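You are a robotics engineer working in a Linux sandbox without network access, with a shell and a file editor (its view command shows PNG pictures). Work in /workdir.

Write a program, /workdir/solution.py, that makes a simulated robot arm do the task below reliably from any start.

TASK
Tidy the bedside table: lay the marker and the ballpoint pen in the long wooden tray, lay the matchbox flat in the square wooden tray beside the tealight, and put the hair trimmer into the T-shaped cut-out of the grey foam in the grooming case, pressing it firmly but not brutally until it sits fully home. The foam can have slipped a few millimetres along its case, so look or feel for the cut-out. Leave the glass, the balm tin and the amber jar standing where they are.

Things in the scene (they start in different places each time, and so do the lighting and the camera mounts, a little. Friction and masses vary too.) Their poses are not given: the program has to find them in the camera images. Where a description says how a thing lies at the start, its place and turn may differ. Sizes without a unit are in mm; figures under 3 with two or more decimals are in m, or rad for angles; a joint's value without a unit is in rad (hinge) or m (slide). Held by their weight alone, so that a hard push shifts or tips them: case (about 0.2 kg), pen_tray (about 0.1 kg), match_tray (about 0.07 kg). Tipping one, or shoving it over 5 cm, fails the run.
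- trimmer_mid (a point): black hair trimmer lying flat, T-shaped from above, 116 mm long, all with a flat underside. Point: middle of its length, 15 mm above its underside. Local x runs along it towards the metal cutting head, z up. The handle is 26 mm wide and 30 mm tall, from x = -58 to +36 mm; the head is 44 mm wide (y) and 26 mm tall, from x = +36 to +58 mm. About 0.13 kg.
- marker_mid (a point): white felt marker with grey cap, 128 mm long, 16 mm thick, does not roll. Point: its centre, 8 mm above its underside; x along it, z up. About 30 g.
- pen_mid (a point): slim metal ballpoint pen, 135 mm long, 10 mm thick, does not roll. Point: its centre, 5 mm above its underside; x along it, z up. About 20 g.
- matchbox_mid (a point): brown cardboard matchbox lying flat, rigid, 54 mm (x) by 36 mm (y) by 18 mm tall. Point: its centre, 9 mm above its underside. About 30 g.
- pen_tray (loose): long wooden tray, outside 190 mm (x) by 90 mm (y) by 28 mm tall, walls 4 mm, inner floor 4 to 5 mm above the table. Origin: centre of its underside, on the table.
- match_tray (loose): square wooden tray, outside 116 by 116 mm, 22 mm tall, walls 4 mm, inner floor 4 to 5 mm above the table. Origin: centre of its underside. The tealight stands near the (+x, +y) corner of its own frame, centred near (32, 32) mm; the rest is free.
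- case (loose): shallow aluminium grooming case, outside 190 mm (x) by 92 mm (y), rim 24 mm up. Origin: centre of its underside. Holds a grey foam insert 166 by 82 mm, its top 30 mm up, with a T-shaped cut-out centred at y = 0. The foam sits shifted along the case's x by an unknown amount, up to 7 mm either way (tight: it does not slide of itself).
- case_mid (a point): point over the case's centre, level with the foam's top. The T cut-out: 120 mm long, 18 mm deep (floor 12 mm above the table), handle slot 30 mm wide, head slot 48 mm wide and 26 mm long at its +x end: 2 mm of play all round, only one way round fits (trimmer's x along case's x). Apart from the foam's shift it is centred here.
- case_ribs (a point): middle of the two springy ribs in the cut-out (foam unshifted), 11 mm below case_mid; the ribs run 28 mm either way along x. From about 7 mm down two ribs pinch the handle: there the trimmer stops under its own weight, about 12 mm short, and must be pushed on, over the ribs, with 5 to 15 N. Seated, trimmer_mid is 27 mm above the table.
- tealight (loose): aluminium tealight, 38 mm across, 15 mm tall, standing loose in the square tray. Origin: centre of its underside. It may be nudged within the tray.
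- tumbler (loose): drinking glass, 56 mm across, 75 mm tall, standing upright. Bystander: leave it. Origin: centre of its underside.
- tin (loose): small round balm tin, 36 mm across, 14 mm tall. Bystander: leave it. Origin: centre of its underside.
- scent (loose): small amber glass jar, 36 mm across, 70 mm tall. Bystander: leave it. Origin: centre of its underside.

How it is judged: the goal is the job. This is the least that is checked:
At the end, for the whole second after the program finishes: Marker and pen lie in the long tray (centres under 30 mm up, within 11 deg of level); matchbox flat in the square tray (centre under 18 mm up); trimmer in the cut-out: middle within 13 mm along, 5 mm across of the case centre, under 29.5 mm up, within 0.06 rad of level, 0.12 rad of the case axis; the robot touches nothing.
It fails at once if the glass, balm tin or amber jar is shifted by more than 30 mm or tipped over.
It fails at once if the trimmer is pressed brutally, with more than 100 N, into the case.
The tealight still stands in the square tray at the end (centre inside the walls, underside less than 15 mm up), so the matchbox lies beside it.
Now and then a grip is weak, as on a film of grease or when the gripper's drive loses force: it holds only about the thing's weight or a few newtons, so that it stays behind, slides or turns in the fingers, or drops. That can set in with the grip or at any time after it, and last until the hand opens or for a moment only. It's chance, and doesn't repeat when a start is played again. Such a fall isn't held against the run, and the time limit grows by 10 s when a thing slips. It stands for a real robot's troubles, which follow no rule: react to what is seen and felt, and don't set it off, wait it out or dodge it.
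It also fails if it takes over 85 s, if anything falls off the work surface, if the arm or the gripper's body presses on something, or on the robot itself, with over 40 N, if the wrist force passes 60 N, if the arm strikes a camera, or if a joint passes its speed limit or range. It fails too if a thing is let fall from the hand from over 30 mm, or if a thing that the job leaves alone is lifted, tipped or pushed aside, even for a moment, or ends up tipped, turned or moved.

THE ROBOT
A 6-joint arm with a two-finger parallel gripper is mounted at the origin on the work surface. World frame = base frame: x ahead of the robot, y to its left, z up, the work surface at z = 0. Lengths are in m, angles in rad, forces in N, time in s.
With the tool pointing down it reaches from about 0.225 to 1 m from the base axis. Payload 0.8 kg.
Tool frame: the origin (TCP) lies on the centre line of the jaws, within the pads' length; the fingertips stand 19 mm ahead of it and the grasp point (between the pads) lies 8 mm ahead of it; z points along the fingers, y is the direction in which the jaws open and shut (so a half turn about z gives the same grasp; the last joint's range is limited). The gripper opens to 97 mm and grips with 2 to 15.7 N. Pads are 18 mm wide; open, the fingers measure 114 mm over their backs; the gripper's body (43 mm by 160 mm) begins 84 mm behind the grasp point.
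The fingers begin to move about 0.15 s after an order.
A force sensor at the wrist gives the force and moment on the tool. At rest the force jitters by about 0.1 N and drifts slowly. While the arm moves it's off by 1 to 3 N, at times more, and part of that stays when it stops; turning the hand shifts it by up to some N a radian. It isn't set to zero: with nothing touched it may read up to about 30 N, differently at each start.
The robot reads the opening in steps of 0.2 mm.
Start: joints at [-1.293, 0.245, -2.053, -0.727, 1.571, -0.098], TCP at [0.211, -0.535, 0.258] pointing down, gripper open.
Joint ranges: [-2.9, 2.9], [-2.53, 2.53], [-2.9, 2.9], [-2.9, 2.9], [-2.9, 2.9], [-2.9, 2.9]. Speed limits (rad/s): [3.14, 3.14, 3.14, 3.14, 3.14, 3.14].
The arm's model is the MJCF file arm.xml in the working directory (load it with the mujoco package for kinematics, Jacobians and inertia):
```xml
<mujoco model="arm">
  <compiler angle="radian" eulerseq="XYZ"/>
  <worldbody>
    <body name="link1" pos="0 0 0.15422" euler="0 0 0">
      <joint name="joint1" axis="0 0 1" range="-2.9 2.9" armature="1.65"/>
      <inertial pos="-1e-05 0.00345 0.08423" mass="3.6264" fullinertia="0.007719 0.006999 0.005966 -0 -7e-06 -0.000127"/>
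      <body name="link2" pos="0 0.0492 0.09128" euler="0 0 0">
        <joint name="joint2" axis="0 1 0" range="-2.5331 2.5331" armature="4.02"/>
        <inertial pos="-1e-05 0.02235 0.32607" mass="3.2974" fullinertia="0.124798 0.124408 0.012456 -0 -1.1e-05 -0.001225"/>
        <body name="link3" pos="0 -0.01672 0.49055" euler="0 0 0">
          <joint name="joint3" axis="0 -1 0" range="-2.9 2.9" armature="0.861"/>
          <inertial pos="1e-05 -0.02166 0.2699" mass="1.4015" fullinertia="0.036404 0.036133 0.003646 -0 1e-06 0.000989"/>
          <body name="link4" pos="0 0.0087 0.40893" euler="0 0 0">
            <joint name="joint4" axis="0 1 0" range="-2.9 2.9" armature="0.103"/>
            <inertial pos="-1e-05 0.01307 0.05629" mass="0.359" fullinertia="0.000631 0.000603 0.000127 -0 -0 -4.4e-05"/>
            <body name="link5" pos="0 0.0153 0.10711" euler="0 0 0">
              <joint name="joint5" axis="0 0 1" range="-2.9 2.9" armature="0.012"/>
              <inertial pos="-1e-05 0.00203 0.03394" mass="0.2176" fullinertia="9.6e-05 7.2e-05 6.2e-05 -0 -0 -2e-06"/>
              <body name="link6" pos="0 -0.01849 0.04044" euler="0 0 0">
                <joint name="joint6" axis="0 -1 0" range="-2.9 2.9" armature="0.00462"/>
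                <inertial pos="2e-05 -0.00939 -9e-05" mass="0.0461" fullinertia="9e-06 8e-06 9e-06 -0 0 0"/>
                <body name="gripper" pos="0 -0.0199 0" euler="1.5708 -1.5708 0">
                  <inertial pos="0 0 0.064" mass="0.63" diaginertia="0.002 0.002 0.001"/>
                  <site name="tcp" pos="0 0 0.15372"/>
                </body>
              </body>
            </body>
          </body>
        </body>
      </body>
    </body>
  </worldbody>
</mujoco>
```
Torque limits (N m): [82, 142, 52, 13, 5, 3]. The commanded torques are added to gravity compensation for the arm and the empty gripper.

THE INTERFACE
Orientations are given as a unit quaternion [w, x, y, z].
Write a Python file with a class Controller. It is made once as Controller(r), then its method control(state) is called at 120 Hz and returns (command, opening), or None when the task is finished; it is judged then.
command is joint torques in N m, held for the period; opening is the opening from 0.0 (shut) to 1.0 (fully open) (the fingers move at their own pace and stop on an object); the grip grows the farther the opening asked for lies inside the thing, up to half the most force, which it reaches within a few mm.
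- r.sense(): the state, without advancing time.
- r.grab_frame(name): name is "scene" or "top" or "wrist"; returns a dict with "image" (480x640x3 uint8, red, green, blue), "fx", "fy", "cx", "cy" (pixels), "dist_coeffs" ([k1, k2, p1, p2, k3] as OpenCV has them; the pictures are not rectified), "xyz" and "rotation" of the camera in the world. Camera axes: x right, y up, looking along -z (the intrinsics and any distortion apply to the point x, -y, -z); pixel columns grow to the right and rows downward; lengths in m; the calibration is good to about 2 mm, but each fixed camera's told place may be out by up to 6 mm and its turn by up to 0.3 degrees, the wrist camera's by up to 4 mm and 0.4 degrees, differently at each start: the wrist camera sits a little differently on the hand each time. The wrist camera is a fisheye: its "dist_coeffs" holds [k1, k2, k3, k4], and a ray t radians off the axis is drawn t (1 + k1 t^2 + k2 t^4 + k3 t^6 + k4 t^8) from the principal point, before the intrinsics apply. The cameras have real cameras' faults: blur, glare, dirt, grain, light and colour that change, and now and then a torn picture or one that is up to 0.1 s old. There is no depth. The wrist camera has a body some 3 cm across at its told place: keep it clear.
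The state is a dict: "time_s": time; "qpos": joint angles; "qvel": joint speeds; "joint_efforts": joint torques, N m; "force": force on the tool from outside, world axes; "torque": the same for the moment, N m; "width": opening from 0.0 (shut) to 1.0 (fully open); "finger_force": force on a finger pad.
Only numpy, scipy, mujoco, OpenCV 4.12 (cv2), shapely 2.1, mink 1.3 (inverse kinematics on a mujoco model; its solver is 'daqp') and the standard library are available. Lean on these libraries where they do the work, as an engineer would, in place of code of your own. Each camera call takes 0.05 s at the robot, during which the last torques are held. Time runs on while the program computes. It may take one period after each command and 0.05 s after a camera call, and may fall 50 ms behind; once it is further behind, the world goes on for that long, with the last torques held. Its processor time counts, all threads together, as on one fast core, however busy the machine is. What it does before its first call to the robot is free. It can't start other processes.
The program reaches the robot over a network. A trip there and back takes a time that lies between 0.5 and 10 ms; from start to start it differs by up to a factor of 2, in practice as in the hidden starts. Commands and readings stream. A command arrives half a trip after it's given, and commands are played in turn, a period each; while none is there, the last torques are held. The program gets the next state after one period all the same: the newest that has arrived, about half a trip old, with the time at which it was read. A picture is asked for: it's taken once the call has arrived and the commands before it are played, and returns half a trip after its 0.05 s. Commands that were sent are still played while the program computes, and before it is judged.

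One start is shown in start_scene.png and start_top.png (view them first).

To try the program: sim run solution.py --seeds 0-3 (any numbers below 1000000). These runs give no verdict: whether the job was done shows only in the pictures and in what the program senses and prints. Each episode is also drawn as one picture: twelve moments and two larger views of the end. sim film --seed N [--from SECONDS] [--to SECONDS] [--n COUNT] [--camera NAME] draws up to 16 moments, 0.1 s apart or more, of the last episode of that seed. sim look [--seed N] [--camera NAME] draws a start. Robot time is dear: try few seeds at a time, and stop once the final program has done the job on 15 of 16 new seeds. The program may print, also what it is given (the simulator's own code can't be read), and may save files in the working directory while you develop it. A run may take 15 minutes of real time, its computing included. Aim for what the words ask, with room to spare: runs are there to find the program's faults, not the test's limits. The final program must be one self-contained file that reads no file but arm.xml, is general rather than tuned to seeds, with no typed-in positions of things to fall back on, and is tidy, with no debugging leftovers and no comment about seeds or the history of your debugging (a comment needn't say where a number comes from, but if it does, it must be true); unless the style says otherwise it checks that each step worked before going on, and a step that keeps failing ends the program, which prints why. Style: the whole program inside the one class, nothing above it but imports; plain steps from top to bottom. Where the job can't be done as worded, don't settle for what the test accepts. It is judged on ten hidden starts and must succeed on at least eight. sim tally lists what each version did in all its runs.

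View /workdir/start_scene.png

View /workdir/start_top.png

```bash
cd /workdir; ls -la; cat arm.xml; sim --help; nproc; python -V
```

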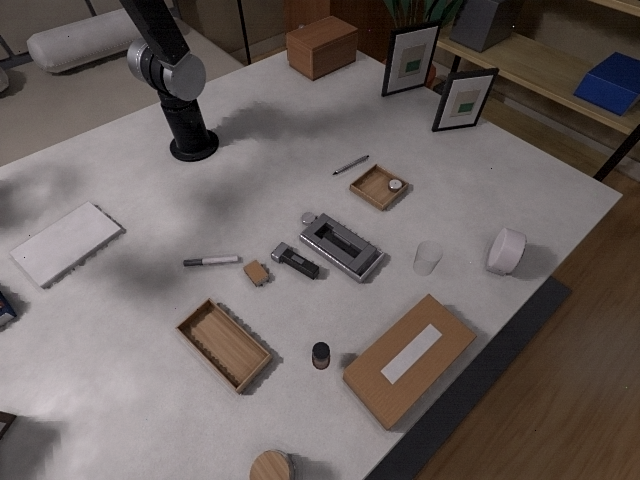

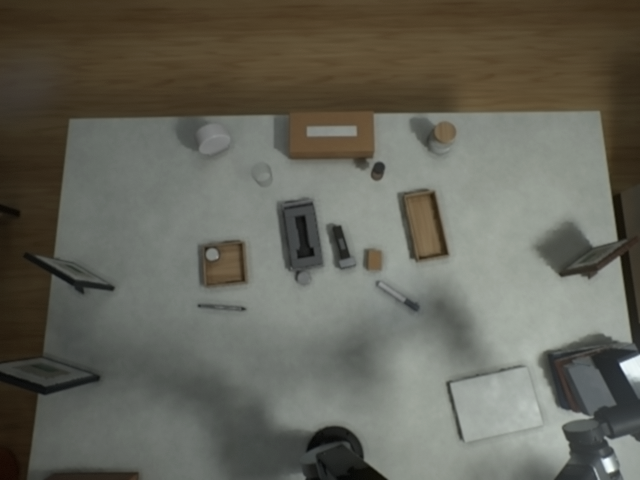

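```text
total 724
drwxr-xr-x  3 agent agent   4096 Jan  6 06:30 .
drwxr-xr-x 23 root  root    4096 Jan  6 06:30 ..
-rw-r--r--  1 agent agent   2066 Jan  1  1970 arm.xml
drwxr-xr-x  2 agent agent   4096 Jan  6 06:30 pics
-rw-r--r--  1 agent agent 423190 Jan  1  1970 start_scene.png
-rw-r--r--  1 agent agent 297729 Jan  1  1970 start_top.png
<mujoco model="arm">
  <compiler angle="radian" eulerseq="XYZ"/>
  <worldbody>
    <body name="link1" pos="0 0 0.15422" euler="0 0 0">
      <joint name="joint1" axis="0 0 1" range="-2.9 2.9" armature="1.65"/>
      <inertial pos="-1e-05 0.00345 0.08423" mass="3.6264" fullinertia="0.007719 0.006999 0.005966 -0 -7e-06 -0.000127"/>
      <body name="link2" pos="0 0.0492 0.09128" euler="0 0 0">
        <joint name="joint2" axis="0 1 0" range="-2.5331 2.5331" armature="4.02"/>
        <inertial pos="-1e-05 0.02235 0.32607" mass="3.2974" fullinertia="0.124798 0.124408 0.012456 -0 -1.1e-05 -0.001225"/>
        <body name="link3" pos="0 -0.01672 0.49055" euler="0 0 0">
          <joint name="joint3" axis="0 -1 0" range="-2.9 2.9" armature="0.861"/>
          <inertial pos="1e-05 -0.02166 0.2699" mass="1.4015" fullinertia="0.036404 0.036133 0.003646 -0 1e-06 0.000989"/>
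          <body name="link4" pos="0 0.0087 0.40893" euler="0 0 0">
            <joint name="joint4" axis="0 1 0" range="-2.9 2.9" armature="0.103"/>
            <inertial pos="-1e-05 0.01307 0.05629" mass="0.359" fullinertia="0.000631 0.000603 0.000127 -0 -0 -4.4e-05"/>
            <body name="link5" pos="0 0.0153 0.10711" euler="0 0 0">
              <joint name="joint5" axis="0 0 1" range="-2.9 2.9" armature="0.012"/>
              <inertial pos="-1e-05 0.00203 0.03394" mass="0.2176" fullinertia="9.6e-05 7.2e-05 6.2e-05 -0 -0 -2e-06"/>
              <body name="link6" pos="0 -0.01849 0.04044" euler="0 0 0">
                <joint name="joint6" axis="0 -1 0" range="-2.9 2.9" armature="0.00462"/>
                <inertial pos="2e-05 -0.00939 -9e-05" mass="0.0461" fullinertia="9e-06 8e-06 9e-06 -0 0 0"/>
                <body name="gripper" pos="0 -0.0199 0" euler="1.5708 -1.5708 0">
                  <inertial pos="0 0 0.064" mass="0.63" diaginertia="0.002 0.002 0.001"/>
                  <site name="tcp" pos="0 0 0.15372"/>
                </body>
              </body>
            </body>
          </body>
        </body>
      </body>
    </body>
  </worldbody>
</mujoco>usage: sim [-h] {run,look,film,tally} ...

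positional arguments:
  {run,look,film,tally}

options:
  -h, --help            show this help message and exit
4
Python 3.13.15
```

```bash
cd /workdir; sim run --help; sim look --help; sim film --help; for s in 1 2 3 4 5 6; do sim look --seed $s --camera top; done; sim look --seed 1 --camera wrist; ls pics
```

```text
usage: sim run [-h] [--seeds SEEDS] [--film] program

positional arguments:
  program

options:
  -h, --help     show this help message and exit
  --seeds SEEDS
  --film
usage: sim look [-h] [--seed SEED] [--camera CAMERA]

options:
  -h, --help       show this help message and exit
  --seed SEED
  --camera CAMERA
usage: sim film [-h] [--seed SEED] [--from START] [--to STOP] [--n N]
                [--camera CAMERA]

options:
  -h, --help       show this help message and exit
  --seed SEED
  --from START
  --to STOP
  --n N
  --camera CAMERA
picture: /workdir/pics/look_1.png
picture: /workdir/pics/look_2.png
picture: /workdir/pics/look_3.png
picture: /workdir/pics/look_4.png
picture: /workdir/pics/look_5.png
picture: /workdir/pics/look_6.png
picture: /workdir/pics/look_7.png
look_1.png
look_2.png
look_3.png
look_4.png
look_5.png
look_6.png
look_7.png
```

```bash
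cd /workdir; python -c "
import cv2,numpy as np
ims=[cv2.imread(f'pics/look_{i}.png') for i in range(1,7)]
print(ims[0].shape)
cv2.imwrite('m.png',np.vstack([np.hstack(ims[:2]),np.hstack(ims[2:4]),np.hstack(ims[4:])]))"
```

View /workdir/m.png

View /workdir/pics/look_7.png

```text
(480, 640, 3)
```

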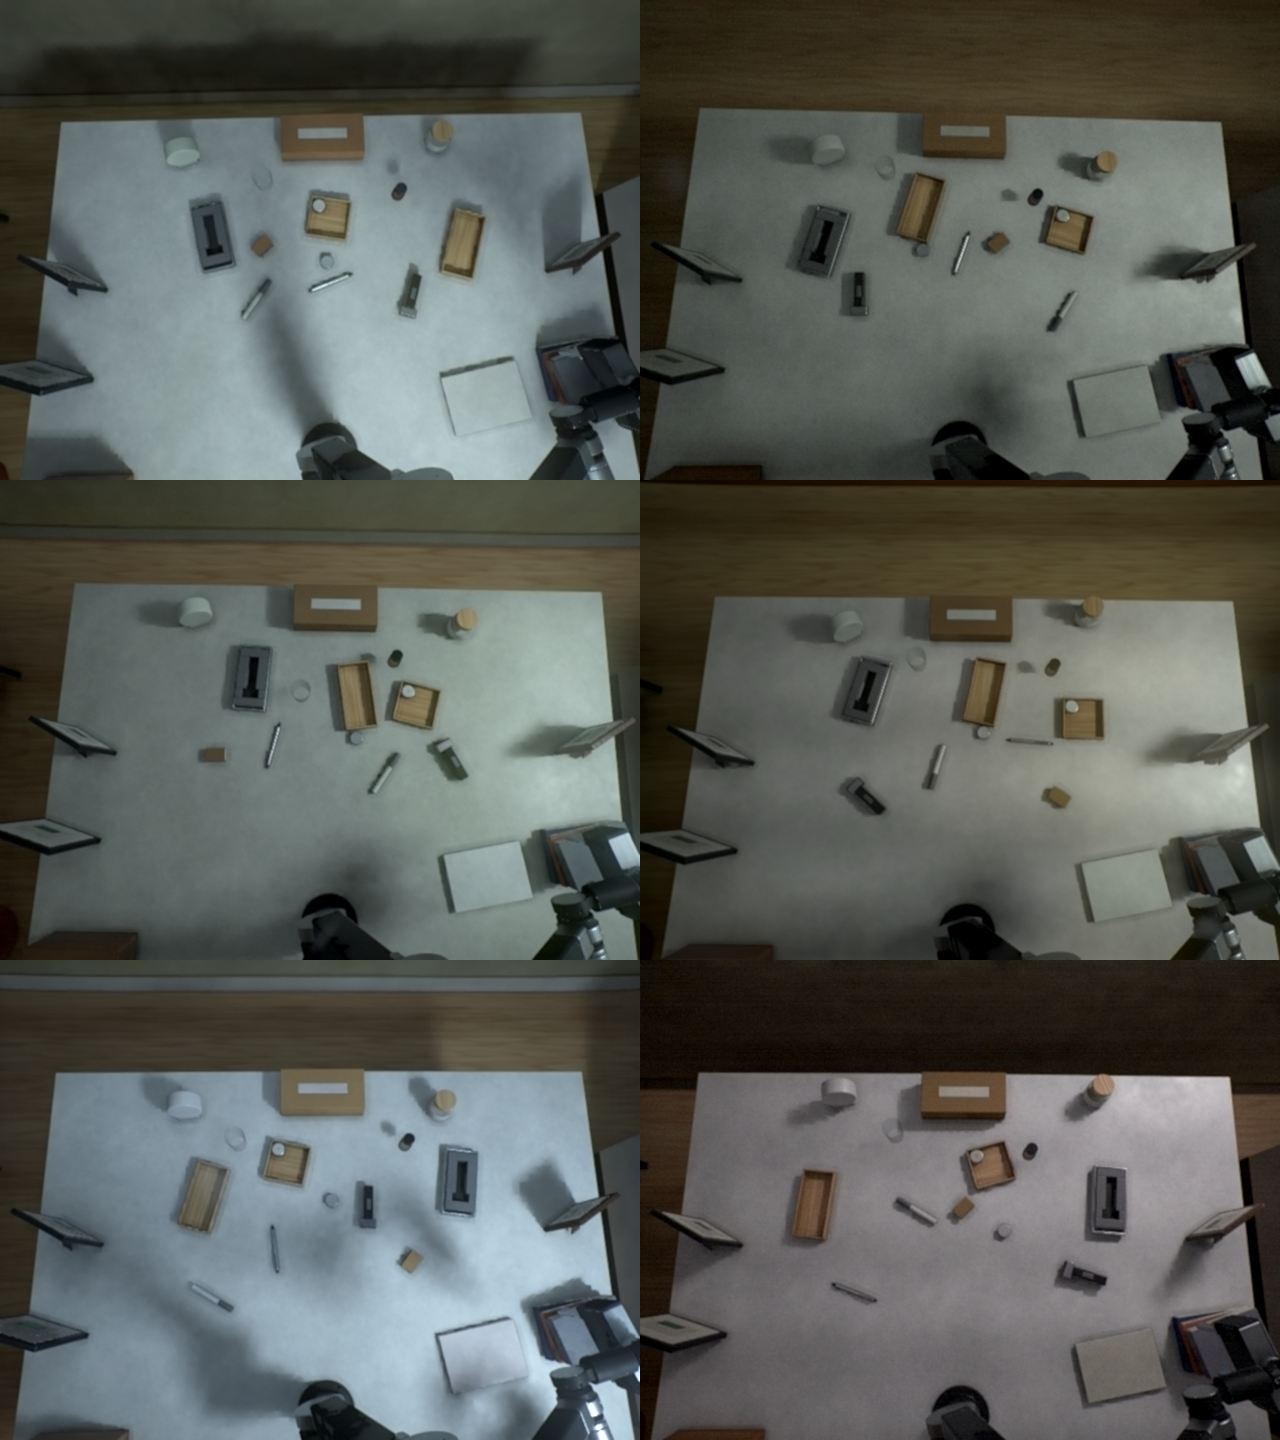

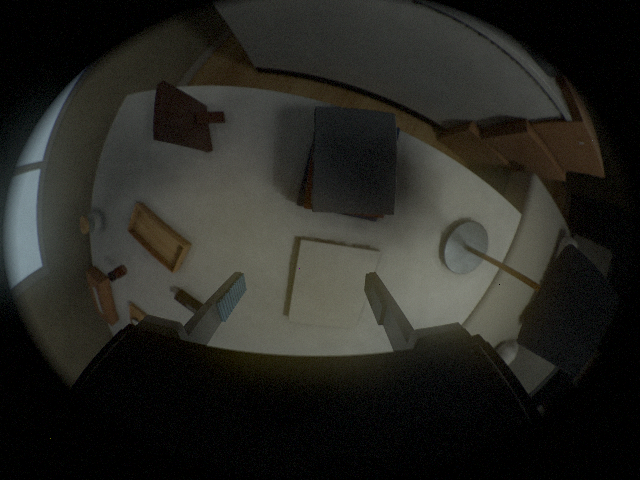

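```bash
mkdir -p /workdir/dev/d; cd /workdir; cat > dev/probe.py <<'E'
import numpy as np, mujoco, pickle, time, os
from scipy.spatial.transform import Rotation as Rot
class Controller:
    def __init__(s,r):
        s.r=r; s.m=mujoco.MjModel.from_xml_path('arm.xml'); s.d=mujoco.MjData(s.m)
        s.g=s.run(); s.log=[]; s.frames=[]; s.I=np.zeros(6); s.op=1.0
    def fk(s,q):
        s.d.qpos[:]=q; mujoco.mj_kinematics(s.m,s.d); mujoco.mj_comPos(s.m,s.d)
        return s.d.site_xpos[0].copy(), s.d.site_xmat[0].reshape(3,3).copy()
    def ik(s,p,yaw,q):
        R=Rot.from_euler('z',yaw).as_matrix()@np.diag([1,-1,-1.])
        q=q.copy()
        for i in range(50):
            pp,RR=s.fk(q); e=np.r_[p-pp,Rot.from_matrix(R@RR.T).as_rotvec()]
            if np.abs(e).max()<1e-6:break
            J=np.zeros((6,6)); mujoco.mj_jacSite(s.m,s.d,J[:3],J[3:],0)
            dq=np.linalg.solve(J,e); q+=dq*min(1,.3/np.abs(dq).max())
        return q
    def servo(s,q,v=np.zeros(6),a=np.zeros(6)):
        st=s.st; s.d.qpos[:]=st['qpos']; s.d.qvel[:]=v; mujoco.mj_forward(s.m,s.d)
        M=np.zeros((6,6)); mujoco.mj_fullM(s.m,s.d,M) if False else None
        for i in range(6):
            e=np.zeros(6);e[i]=1; mujoco.mj_mulM(s.m,s.d,M[i],e)
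        e=q-st['qpos']; ev=v-st['qvel']
        s.I+=e/120
        tau=M@(a+400*e+32*ev+1500*s.I)
        s.log.append(np.r_[st['time_s'],q,st['qpos'],st['qvel'],tau,st['force'],st['torque'],st['width'],st['finger_force'],v,a,st['joint_efforts']])
        return tau,s.op
    def mv(s,q1,T):
        q0=s.q; n=int(T*120)
        for i in range(1,n+1):
            u=i/n
            yield s.servo(q0+(q1-q0)*(10*u**3-15*u**4+6*u**5),(q1-q0)*(30*u**2-60*u**3+30*u**4)/T,(q1-q0)*(60*u-180*u**2+120*u**3)/T/T)
        s.q=q1
    def hold(s,T):
        for i in range(int(T*120)): yield s.servo(s.q)
    def snap(s,n):
        t=time.process_time();f=s.r.grab_frame(n); f['name']=n; f['q']=np.array(s.st['qpos']); f['w']=s.st['width'];s.frames.append(f)
    def run(s):
        s.q=np.array(s.st['qpos']); print(s.st); print(s.fk(s.q))
        yield from s.hold(.1)
        for n in ['top','top','top','top','scene','scene','wrist']:
            s.snap(n); yield from s.hold(.03)
        for f in s.frames[3:]: print({k:v for k,v in f.items() if k!='image'})
        for p,yaw,T in [([.4,-.25,.22],0,2),([.45,-.25,.12],0,1.),([.45,0,.12],0,1.2),([.45,0,.12],1.5,1.2),([.45,0.25,.12],0,1.4),([.45,0.25,.2],-1.5,1.4)]:
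            q=s.ik(np.array(p),yaw+s.Y,s.q); print(q)
            yield from s.mv(q,T); yield from s.hold(.5)
            s.snap('wrist'); yield from s.hold(.1); s.snap('wrist'); yield from s.hold(.1)
        s.op=0; yield from s.hold(1.5); s.snap('wrist'); s.op=1; yield from s.hold(1.5)
        pickle.dump((s.frames,np.array(s.log)),open(f'dev/d/probe{len(os.listdir("dev/d"))}.pk','wb'))
    Y=np.pi
    def control(s,st):
        s.st={k:np.array(v) for k,v in st.items()}
        return next(s.g,None)
E
python - <<'E'
import sys; sys.path.insert(0,'dev')
import probe,numpy as np
c=probe.Controller(None)
q=np.array([-1.293, 0.245, -2.053, -0.727, 1.571, -0.098])
print(c.fk(q))
for y in [-1.5,0,1.5,3.14]: print(y,c.ik(np.array([.45,0,.1]),y,q))
c.servo
import mujoco;print(mujoco.__version__)
E
```

```text
(array([ 0.21121164, -0.53455396,  0.25741099]), array([[ 3.67009978e-01, -9.30216994e-01,  1.43426926e-04],
       [-9.30216987e-01, -3.67009936e-01,  2.53067654e-04],
       [-1.82768726e-04, -2.26296517e-04, -9.99999958e-01]]))
-1.5 [-0.12584316  0.43450565 -2.47919211 -1.34289783  1.57079561  1.37415317]
0 [-0.12584268  0.43450746 -2.47919208 -1.34290368  1.57079268 -0.12584635]
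1.5 [-0.12584298  0.43450892 -2.47919263 -1.34290889  1.57079653 -1.62584665]
3.14 [-0.12584455  0.43450564 -2.47919327 -1.34290213  1.57079997  3.01733709]
3.10.0
```

```bash
cd /workdir; sed -i 's/Y=np.pi/Y=0/' dev/probe.py; time sim run dev/probe.py --seeds 1
```

```text
seed 1: ran (17.98 s)
  peaks (forces smoothed over 0.04 s; joint_speed as a share of its limit): {'wrist_N': 0.86, 'joint_speed': 0.91}
  printed:
    {'time_s': array(0.), 'qpos': array([-1.29339963,  0.24579906, -2.0532274 , -0.72618198,  1.57080013,
           -0.09839888]), 'qvel': array([-1.58874105e-04,  1.65676620e-04, -7.30972654e-04, -3.86100842e-05,
            9.12693237e-04,  7.04937499e-04]), 'joint_efforts': array([  0.04978085, -13.61629207,   8.01946684,  -1.5264092 ,
             0.04413659,   0.0449415 ]), 'force': array([  2.27095342, -14.31302009,  -6.51379545]), 'torque': array([0.0410973 , 0.00191672, 0.02006688]), 'finger_force': array(0.), 'width': array(0.99909901)}
    (array([ 0.21089162, -0.53440492,  0.25673058]), array([[ 3.67008720e-01, -9.30217336e-01, -5.53818989e-04],
           [-9.30215269e-01, -3.67009079e-01,  1.97224789e-03],
           [-2.03787578e-03, -2.08661295e-04, -9.99997902e-01]]))
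    {'fx': 426.15999999999997, 'fy': 426.15999999999997, 'cx': 319.5, 'cy': 239.5, 'dist_coeffs': array([-0.05,  0.06,  0.  ,  0.  ,  0.  ]), 'xyz': array([0.32797592, 0.02172136, 1.1939162 ]), 'rotation': array([-0.69656815, -0.06991572,  0.06799505,  0.7108314 ]), 'name': 'top', 'q': array([-1.29340023,  0.24579584, -2.05322813, -0.72617987,  1.5708007 ,
           -0.09839864]), 'w': array(0.99909901)}
    {'fx': 348.66666666666663, 'fy': 348.66666666666663, 'cx': 319.8333333333333, 'cy': 239.83333333333334, 'dist_coeffs': array([0., 0., 0., 0., 0.]), 'xyz': array([ 0.91795079, -0.26317186,  0.68418706]), 'rotation': array([0.85287972, 0.28193552, 0.13429661, 0.41841721]), 'name': 'scene', 'q': array([-1.29340138,  0.24579704, -2.05322912, -0.72618146,  1.57080216,
           -0.09840137]), 'w': array(0.99909901)}
    {'fx': 348.66666666666663, 'fy': 348.66666666666663, 'cx': 319.8333333333333, 'cy': 239.83333333333334, 'dist_coeffs': array([0., 0., 0., 0., 0.]), 'xyz': array([ 0.91795079, -0.26317186,  0.68418706]), 'rotation': array([0.85287972, 0.28193552, 0.13429661, 0.41841721]), 'name': 'scene', 'q': array([-1.29339807,  0.24579783, -2.05322726, -0.72618   ,  1.57080083,
           -0.09839939]), 'w': array(0.99909901)}
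    {'fx': 217.0933333333333, 'fy': 193.2133333333333, 'cx': 319.81333333333333, 'cy': 244.66, 'dist_coeffs': array([-0.01477, -0.03108,  0.00975, -0.00104]), 'xyz': array([ 0.23091411, -0.61123864,  0.39033584]), 'rotation': array([-0.18479313,  0.027162  , -0.14228677,  0.97204331]), 'name': 'wrist', 'q': array([-1.29339983,  0.24579908, -2.053228  , -0.72617965,  1.57079988,
           -0.09840078]), 'w': array(0.99909901)}
    [-0.67862441  0.13406959 -2.33363409 -0.89690966  1.57079347 -0.67862809]
    [-0.61703604  0.43712151 -2.31186012 -1.17818743  1.57079333 -0.61703972]
    [-0.12584267  0.37087725 -2.4700682  -1.27014958  1.57079268 -0.12584635]
    [-0.12584303  0.37087868 -2.47006882 -1.27015503  1.57079655 -1.62584635]
    [ 0.39716098  0.43712035 -2.31185954 -1.17818214  1.57079294  0.39715731]
    [ 0.39716064  0.2491806  -2.25564543 -0.93402622  1.5707975   1.89715697]
seed 1 drawn, picture: /workdir/pics/film_1_1.png
1 run

real	0m18.193s
user	0m0.039s
sys	0m0.004s
```

```bash
cd /workdir; cat > dev/a1.py <<'E'
import pickle,numpy as np,cv2,sys
sys.path.insert(0,'dev'); import probe
from scipy.spatial.transform import Rotation as Rot
np.set_printoptions(precision=4,suppress=True,linewidth=160)
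F,L=pickle.load(open('dev/d/probe0.pk','rb'))
c=probe.Controller(None)
W=[f for f in F if f['name']=='wrist']
for f in W[::2]:
    p,R=c.fk(f['q']); Rc=Rot.from_quat(f['rotation'],scalar_first=True).as_matrix()
    print(R.T@(f['xyz']-p), (R.T@Rc).ravel(), f['image'].mean())
ims=[f['image'][...,::-1] for f in W[1::2]][:6]
cv2.imwrite('m.png',np.vstack([np.hstack(ims[:2]),np.hstack(ims[2:4]),np.hstack(ims[4:])]))
cv2.imwrite('m2.png',W[-1]['image'][...,::-1])
for r in L[::24]: print('%.2f'%r[0],(r[1:7]-r[7:13])*1000,r[19:25].round(2),r[25:28].round(1),r[31:33])
print(np.unique(np.diff(L[:,0]).round(4),return_counts=True))
E
python dev/a1.py; python -c "import matplotlib"
```

View /workdir/m.png

View /workdir/pics/film_1_1.png

```text
[ 0.0785  0.0095 -0.1338] [-0.      0.9586  0.2847  1.      0.0002 -0.0004 -0.0004  0.2847 -0.9586] 36.88185872395833
[ 0.0785  0.0095 -0.1338] [-0.      0.9586  0.2847  1.      0.0002 -0.0004 -0.0004  0.2847 -0.9586] 33.864672309027775
[ 0.0785  0.0095 -0.1338] [-0.      0.9586  0.2847  1.      0.0001 -0.0004 -0.0004  0.2847 -0.9586] 34.26193793402778
[ 0.0785  0.0095 -0.1338] [-0.      0.9586  0.2847  1.      0.0001 -0.0004 -0.0004  0.2847 -0.9586] 35.586719835069445
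[ 0.0785  0.0095 -0.1338] [-0.      0.9586  0.2847  1.      0.0001 -0.0004 -0.0004  0.2847 -0.9586] 39.12962456597222
[ 0.0785  0.0095 -0.1338] [-0.      0.9586  0.2847  1.      0.0001 -0.0004 -0.0004  0.2847 -0.9586] 37.45494357638889
[ 0.0785  0.0095 -0.1338] [-0.      0.9586  0.2847  1.      0.0002 -0.0004 -0.0004  0.2847 -0.9586] 40.670505642361114
0.00 [0. 0. 0. 0. 0. 0.] [ 0.01 -0.03  0.03 -0.   -0.   -0.  ] [  2.3 -14.3  -6.5] [0.9991 0.    ]
0.40 [ 0.0018  0.002   0.0017 -0.0005 -0.002   0.0025] [-0.02  0.09  0.    0.   -0.    0.  ] [  2.5 -14.3  -6.6] [0.9991 0.    ]
0.75 [ 1.6435 -0.2993 -0.7506 -0.4604  0.0006 -1.5486] [ 5.45 -2.07 -1.32 -0.01  0.09 -0.02] [  2.3 -14.   -6.7] [0.9991 0.    ]
0.95 [  3.641   -3.6681  -6.4521  -6.0549   0.0417 -20.5951] [  7.47 -13.02  -4.69  -0.47   0.12  -0.1 ] [  2.1 -14.4  -6.6] [0.9991 0.    ]
1.15 [  1.751   -2.2455  -3.9911 -13.1729   0.0334 -69.506 ] [  7.83 -11.31  -4.47  -0.94   0.12  -0.29] [  0.9 -15.   -8. ] [0.9991 0.    ]
1.35 [  1.1405  -0.7353  -1.5225  -5.4784   0.0173 -62.4432] [  7.77 -11.32  -4.51  -0.88   0.12  -0.34] [  2.1 -14.5  -5.9] [0.9991 0.    ]
1.55 [  0.8192  -0.2712  -0.5628  -1.6831  -0.0064 -30.0815] [  7.11 -10.87  -4.44  -0.87   0.11  -0.34] [  2.4 -13.3  -6.3] [0.9991 0.    ]
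1.75 [ 0.4761 -0.0657 -0.1081 -0.4568 -0.0237 -6.7589] [  6.1  -10.46  -4.12  -0.88   0.09  -0.33] [  2.  -13.4  -7.3] [0.9991 0.    ]
1.95 [ 0.0523  0.0316  0.2119  0.0428 -0.0354  5.4649] [ 4.92 -9.95 -3.76 -0.87  0.07 -0.3 ] [  4.1 -12.8  -7.3] [0.9991 0.    ]
2.15 [-0.4062  0.1222  0.446   0.356  -0.0458 11.6485] [ 3.95 -9.45 -3.43 -0.86  0.06 -0.27] [  2.8 -12.2  -7. ] [0.9991 0.    ]
2.35 [-0.7521  0.147   0.5331  0.5539 -0.036  14.539 ] [ 3.55 -9.3  -3.3  -0.84  0.05 -0.24] [  2.7 -13.3  -6.3] [0.9991 0.    ]
2.55 [-0.8046  0.1101  0.4392  0.5372 -0.0185 13.8416] [ 4.12 -9.78 -3.48 -0.84  0.06 -0.22] [  2.3 -13.6  -6.7] [0.9991 0.    ]
2.75 [-0.7633  0.1059  0.3911  0.5139 -0.0038 13.6371] [ 4.23 -9.79 -3.5  -0.83  0.06 -0.2 ] [  2.5 -13.8  -6.7] [0.9991 0.    ]
2.95 [-0.763   0.1089  0.3884  0.513  -0.0056 13.6354] [ 3.78 -9.5  -3.36 -0.81  0.05 -0.18] [  2.4 -13.7  -6.8] [0.9991 0.    ]
3.21 [-0.7601  0.1071  0.3917  0.513  -0.0027 13.6357] [ 3.26 -9.48 -3.2  -0.81  0.04 -0.15] [  2.6 -13.7  -7. ] [0.9991 0.    ]
3.46 [-0.7399  0.2139  0.4009  0.4139 -0.0081 13.6591] [ 3.05 -4.98 -3.02 -0.85  0.04 -0.13] [  2.3 -14.   -6.5] [0.9991 0.    ]
3.66 [ 1.9575  8.4821  2.2388 -3.9081  0.0171 18.9782] [ 5.69 22.67 -1.45 -1.01  0.09 -0.08] [  1.9 -13.9  -6.8] [0.9991 0.    ]
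3.86 [ 1.3354  4.7982  8.4823  1.2047  0.0014 36.8189] [ 5.35 16.71  4.31 -1.03  0.09  0.01] [  1.9 -13.6  -7. ] [0.9991 0.    ]
4.06 [ 0.3942  1.844   5.7869  1.5706 -0.0157 59.1131] [ 4.64  8.07  3.51 -0.92  0.07  0.14] [  3.3 -13.2  -6.6] [0.9991 0.    ]
4.26 [-0.2811 -0.0904  1.8407  1.4294 -0.0208 73.0379] [ 4.08  3.14  3.53 -0.82  0.06  0.27] [  2.7 -14.5  -6.8] [0.9991 0.    ]
4.46 [-0.425  -0.9198  0.4989  2.1842 -0.0055 39.8772] [ 4.59 10.03  3.5  -0.83  0.07  0.26] [  2.2 -14.1  -6.4] [0.9991 0.    ]
4.66 [-0.4248 -0.9413  0.1237  2.1926 -0.0044  7.7567] [ 4.36  8.68  3.52 -0.76  0.07  0.24] [  2.6 -14.1  -6.7] [0.9991 0.    ]
4.86 [-0.4245 -0.9418  0.0175  2.1924 -0.0045 -3.9593] [ 4.07  7.49  3.48 -0.69  0.06  0.23] [  2.4 -13.6  -6.3] [0.9991 0.    ]
5.16 [-0.4226 -0.9441  0.01    2.1921 -0.0046 -4.9671] [ 3.8   6.01  3.53 -0.63  0.06  0.22] [  2.5 -13.9  -6.5] [0.9991 0.    ]
5.36 [ 0.7249 -1.7085 -1.8169  1.1362  0.0692  0.6944] [ 8.9  -0.42  0.32 -0.64  0.14  0.26] [  2.1 -15.   -6.4] [0.9991 0.    ]
5.56 [  1.1432  -6.6419 -11.5944  -6.0371   0.0636  16.8484] [ 10.57 -13.8   -5.39  -0.91   0.16   0.31] [  4.4 -14.8  -5.9] [0.9991 0.    ]
5.76 [ 1.4942 -3.079  -5.4434 -3.3569  0.0063 26.2364] [  8.6  -11.23  -4.38  -0.88   0.12   0.36] [  2.  -13.2  -7.1] [0.9991 0.    ]
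5.96 [ 0.9593 -0.9082 -1.6029 -1.0343 -0.0603 18.2726] [  4.92 -10.06  -3.62  -0.87   0.07   0.36] [  1.4 -13.7  -7.6] [0.9991 0.    ]
6.16 [-0.3069 -0.1273  0.058   0.0312 -0.0841 -4.8687] [ 2.01 -9.09 -2.94 -0.85  0.03  0.3 ] [  3.1 -12.8  -7.1] [0.9991 0.    ]
6.36 [ -1.4103   0.1365   0.6273   0.5339  -0.0474 -25.8145] [ 2.84 -9.34 -3.12 -0.83  0.04  0.24] [  2.3 -13.3  -6.8] [0.9991 0.    ]
6.56 [ -1.4784   0.1385   0.6037   0.583   -0.0061 -28.5425] [ 4.02 -9.81 -3.29 -0.83  0.05  0.2 ] [  2.5 -14.2  -6.5] [0.9991 0.    ]
6.76 [ -1.4811   0.1401   0.6067   0.5842  -0.007  -28.5503] [ 3.11 -9.73 -3.07 -0.82  0.04  0.15] [  2.3 -13.7  -6.4] [0.9991 0.    ]
7.01 [ -1.4806   0.1429   0.6057   0.5837  -0.0089 -28.5485] [ 2.22 -9.28 -2.85 -0.81  0.03  0.1 ] [  2.4 -14.1  -6.5] [0.9991 0.    ]
7.26 [ -1.4822   0.1392   0.6078   0.5853  -0.0073 -28.8531] [ 1.24 -9.32 -2.58 -0.8   0.01  0.04] [  2.3 -13.8  -6.5] [0.9991 0.    ]
7.46 [  -1.4807    0.1401    0.6013    0.5866   -0.0091 -103.7076] [ 0.42 -8.82 -2.37 -0.78  0.   -0.36] [  2.6 -14.   -5.9] [0.9991 0.    ]
7.66 [  -1.48      0.1386    0.6079    0.5844   -0.0033 -153.8762] [-0.48 -8.68 -2.1  -0.78 -0.01 -0.61] [  1.4 -14.9  -5.9] [0.9991 0.    ]
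7.86 [  -1.4818    0.1406    0.6048    0.5792   -0.0028 -113.8338] [-1.38 -8.53 -1.89 -0.76 -0.03 -0.68] [  1.6 -13.4  -7. ] [0.9991 0.    ]
8.06 [ -1.4814   0.1393   0.6033   0.5804  -0.0014 -29.2636] [-2.39 -8.21 -1.62 -0.75 -0.04 -0.55] [  1.1 -11.7  -6.5] [0.9991 0.    ]
8.26 [-1.4777  0.1408  0.6057  0.5817 -0.0013 56.4834] [-3.33 -7.93 -1.41 -0.74 -0.05 -0.33] [  1.6 -13.9  -6.6] [0.9991 0.    ]
8.46 [-1.4838  0.1401  0.6084  0.5802  0.0005 90.5649] [-4.27 -7.8  -1.18 -0.73 -0.06 -0.19] [  1.9 -13.7  -6.4] [0.9991 0.    ]
8.66 [-1.482   0.1408  0.6049  0.5777 -0.0026 90.566 ] [-5.19 -7.44 -0.9  -0.72 -0.08 -0.04] [  1.9 -13.7  -6.6] [0.9991 0.    ]
8.86 [-0.5935  0.1405  0.6031  0.5814 -0.0018 90.5663] [-4.53 -7.44 -0.7  -0.71 -0.07  0.11] [  1.8 -13.9  -6.4] [0.9991 0.    ]
9.16 [ 0.2642  0.1421  0.6022  0.5828  0.0019 90.5655] [-4.59 -7.17 -0.51 -0.69 -0.07  0.26] [  1.9 -13.7  -6.4] [0.9991 0.    ]
9.36 [ 4.1577  0.6349  1.7828  1.27    0.0018 59.3247] [ 6.92 -4.23  1.62 -0.6   0.1   0.33] [  1.9 -14.   -6.5] [0.9991 0.    ]
9.56 [ 8.6899  5.9984  7.1315  8.9995  0.0649 59.4885] [ 9.53 13.88  4.51  0.26  0.14  0.48] [  2.5 -13.3  -5.8] [0.9991 0.    ]
9.76 [ 4.1781  4.1063  4.0267 19.6782  0.0377 81.7593] [ 8.96 10.81  3.95  1.01  0.13  0.65] [  2.9 -14.3  -5.4] [0.9991 0.    ]
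9.96 [ 1.7551  1.2631  1.4398  8.43   -0.003  72.2846] [ 7.03 10.31  3.66  0.88  0.11  0.71] [  1.6 -13.4  -7.2] [0.9991 0.    ]
10.16 [ 0.1415  0.3109  0.448   2.2519 -0.0516 19.7106] [4.35 9.9  3.33 0.86 0.07 0.61] [  1.7 -13.6  -5.3] [0.9991 0.    ]
10.36 [ -1.0791   0.0101   0.0344   0.2412  -0.0729 -49.2797] [2.43 9.61 3.16 0.83 0.04 0.41] [  3.4 -13.6  -5.9] [0.9991 0.    ]
10.56 [ -1.5439  -0.1154  -0.2447  -0.3391  -0.0349 -92.4447] [3.37 9.8  3.29 0.83 0.05 0.23] [  2.3 -13.9  -7.1] [0.9991 0.    ]
10.76 [ -1.487   -0.1306  -0.2632  -0.3714  -0.0069 -93.9793] [3.87 9.87 3.47 0.82 0.06 0.09] [  2.3 -13.8  -6.8] [0.9991 0.    ]
10.96 [ -1.4918  -0.1288  -0.2613  -0.3697  -0.0091 -93.9809] [ 2.89  9.98  3.41  0.82  0.05 -0.07] [  2.8 -13.5  -6.7] [0.9991 0.    ]
11.21 [ -1.4876  -0.1296  -0.2652  -0.3674  -0.012  -93.9825] [ 1.94  9.63  3.33  0.8   0.03 -0.22] [  2.6 -13.9  -6.5] [0.9991 0.    ]
11.46 [ -1.4921  -0.1515  -0.2557  -0.3349  -0.0098 -69.1478] [ 0.96  8.55  3.33  0.81  0.02 -0.27] [  2.7 -14.   -6.5] [0.9991 0.    ]
11.66 [-1.4814 -6.4043 -0.0012  5.0023 -0.003   2.9891] [  0.41 -16.58   3.95   0.9    0.    -0.08] [  2.6 -14.3  -6.8] [0.9991 0.    ]
11.86 [ -1.4876  -5.6071  -0.4501   4.2421  -0.0074 175.0495] [ -0.75 -13.76   3.84   0.96  -0.01   0.46] [  1.8 -13.7  -5.9] [0.9991 0.    ]
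12.06 [ -1.4904  -1.9866  -0.0441   2.1967  -0.0051 177.0439] [ -1.78 -12.4    3.79   0.96  -0.03   0.64] [  3.1 -13.6  -6.7] [0.9991 0.    ]
12.26 [-1.4938 -0.5835  0.0398  0.9157 -0.0076 85.4342] [ -2.73 -10.37   3.61   0.93  -0.04   0.61] [  2.5 -12.5  -6.4] [0.9991 0.    ]
12.46 [-1.4949  0.025  -0.0413 -0.1929 -0.0087 -6.0089] [-3.63 -8.5   3.4   0.87 -0.06  0.46] [  2.3 -13.8  -5.8] [0.9991 0.    ]
12.66 [ -1.4921   0.3613  -0.1018  -1.0095  -0.0049 -64.4536] [-4.6  -8.02  3.43  0.82 -0.07  0.28] [  2.  -14.3  -5.7] [0.9991 0.    ]
12.86 [ -1.4864   0.3688  -0.1499  -1.1277  -0.0078 -76.7008] [-5.57 -9.82  3.6   0.83 -0.09  0.18] [  1.8 -14.2  -6.4] [0.9991 0.    ]
13.06 [ -0.0714   0.3687  -0.1504  -1.1311  -0.0055 -76.7054] [-4.43 -9.26  3.56  0.79 -0.07  0.05] [  1.9 -14.4  -6.4] [0.9991 0.    ]
13.26 [  0.1702   0.3705  -0.1533  -1.1282  -0.0042 -76.7049] [-4.57 -8.75  3.45  0.76 -0.08 -0.08] [  2.  -14.2  -6.4] [0.9991 0.    ]
13.56 [  0.169    0.367   -0.1507  -1.1301  -0.0061 -76.7073] [-4.45 -8.2   3.43  0.73 -0.07 -0.21] [  2.1 -14.2  -6.4] [0.9991 0.    ]
13.76 [  0.1687   0.369   -0.1502  -1.1301  -0.005  -61.8081] [-4.33 -7.68  3.37  0.7  -0.07 -0.27] [  2.3 -14.1  -6.4] [0.9991 0.    ]
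13.96 [  0.1727   0.3699  -0.1506  -1.1292  -0.0091 -21.0113] [-4.24 -7.11  3.27  0.67 -0.07 -0.25] [  1.9 -13.8  -6.6] [0.7967 0.    ]
14.16 [ 0.1701  0.3705 -0.1484 -1.132  -0.0052  0.1244] [-4.1  -6.58  3.24  0.63 -0.07 -0.24] [  2.4 -13.9  -6.2] [0.4911 0.    ]
14.36 [ 0.1694  0.3694 -0.1507 -1.1262 -0.0047  4.7854] [-4.   -6.16  3.23  0.6  -0.07 -0.23] [  2.1 -14.1  -6.4] [0.1856 0.    ]
14.56 [ 0.1684  0.3716 -0.1486 -1.1289 -0.0088  4.7893] [-3.97 -5.59  3.16  0.57 -0.07 -0.22] [  2.3 -14.   -6.5] [0.0056 0.    ]
14.76 [ 0.1696  0.3667 -0.1459 -1.1292 -0.0057  4.7854] [-3.78 -4.95  3.07  0.54 -0.06 -0.21] [  2.3 -13.8  -6.6] [0.0056 0.    ]
14.96 [ 0.1738  0.3696 -0.1495 -1.1296 -0.0083  4.788 ] [-3.7  -4.47  3.06  0.5  -0.06 -0.2 ] [  2.4 -14.   -6.7] [0.0056 0.    ]
15.21 [ 0.1679  0.3723 -0.1509 -1.1324 -0.0059  4.7871] [-3.65 -3.85  2.99  0.47 -0.06 -0.2 ] [  2.2 -14.2  -6.6] [0.0056 0.    ]
15.41 [ 0.1684  0.3703 -0.1505 -1.131  -0.0033  4.7849] [-3.52 -3.43  2.92  0.43 -0.06 -0.19] [  2.3 -14.2  -6.6] [0.0675 0.    ]
15.61 [ 0.1688  0.3696 -0.1494 -1.1292 -0.0114  4.7881] [-3.45 -2.79  2.87  0.4  -0.06 -0.18] [  2.4 -14.   -6.5] [0.3599 0.    ]
15.81 [ 0.171   0.3672 -0.1504 -1.129  -0.0083  4.7862] [-3.38 -2.22  2.79  0.37 -0.06 -0.17] [  2.4 -13.8  -6.4] [0.6673 0.    ]
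16.01 [ 0.1681  0.3693 -0.1466 -1.1288 -0.0029  4.7873] [-3.23 -1.69  2.75  0.34 -0.05 -0.16] [  2.2 -14.2  -6.5] [0.9616 0.    ]
16.21 [ 0.1674  0.3716 -0.1479 -1.1325 -0.0029  4.7853] [-3.16 -1.18  2.7   0.3  -0.05 -0.16] [  2.2 -14.3  -6.7] [0.9991 0.    ]
16.41 [ 0.1682  0.3691 -0.1509 -1.1315 -0.0033  4.7844] [-3.09 -0.67  2.68  0.27 -0.05 -0.15] [  2.1 -14.2  -6.3] [0.9991 0.    ]
16.61 [ 0.1691  0.3691 -0.1474 -1.1285 -0.0021  4.7881] [-2.99 -0.11  2.59  0.24 -0.05 -0.14] [  2.1 -14.1  -6.5] [0.9991 0.    ]
(array([0.0083, 0.0084, 0.0583, 0.0584, 0.0667]), array([1246,  614,    7,   12,    1]))
Traceback (most recent call last):
  File "<string>", line 1, in <module>
    import matplotlib
ModuleNotFoundError: No module named 'matplotlib'
```

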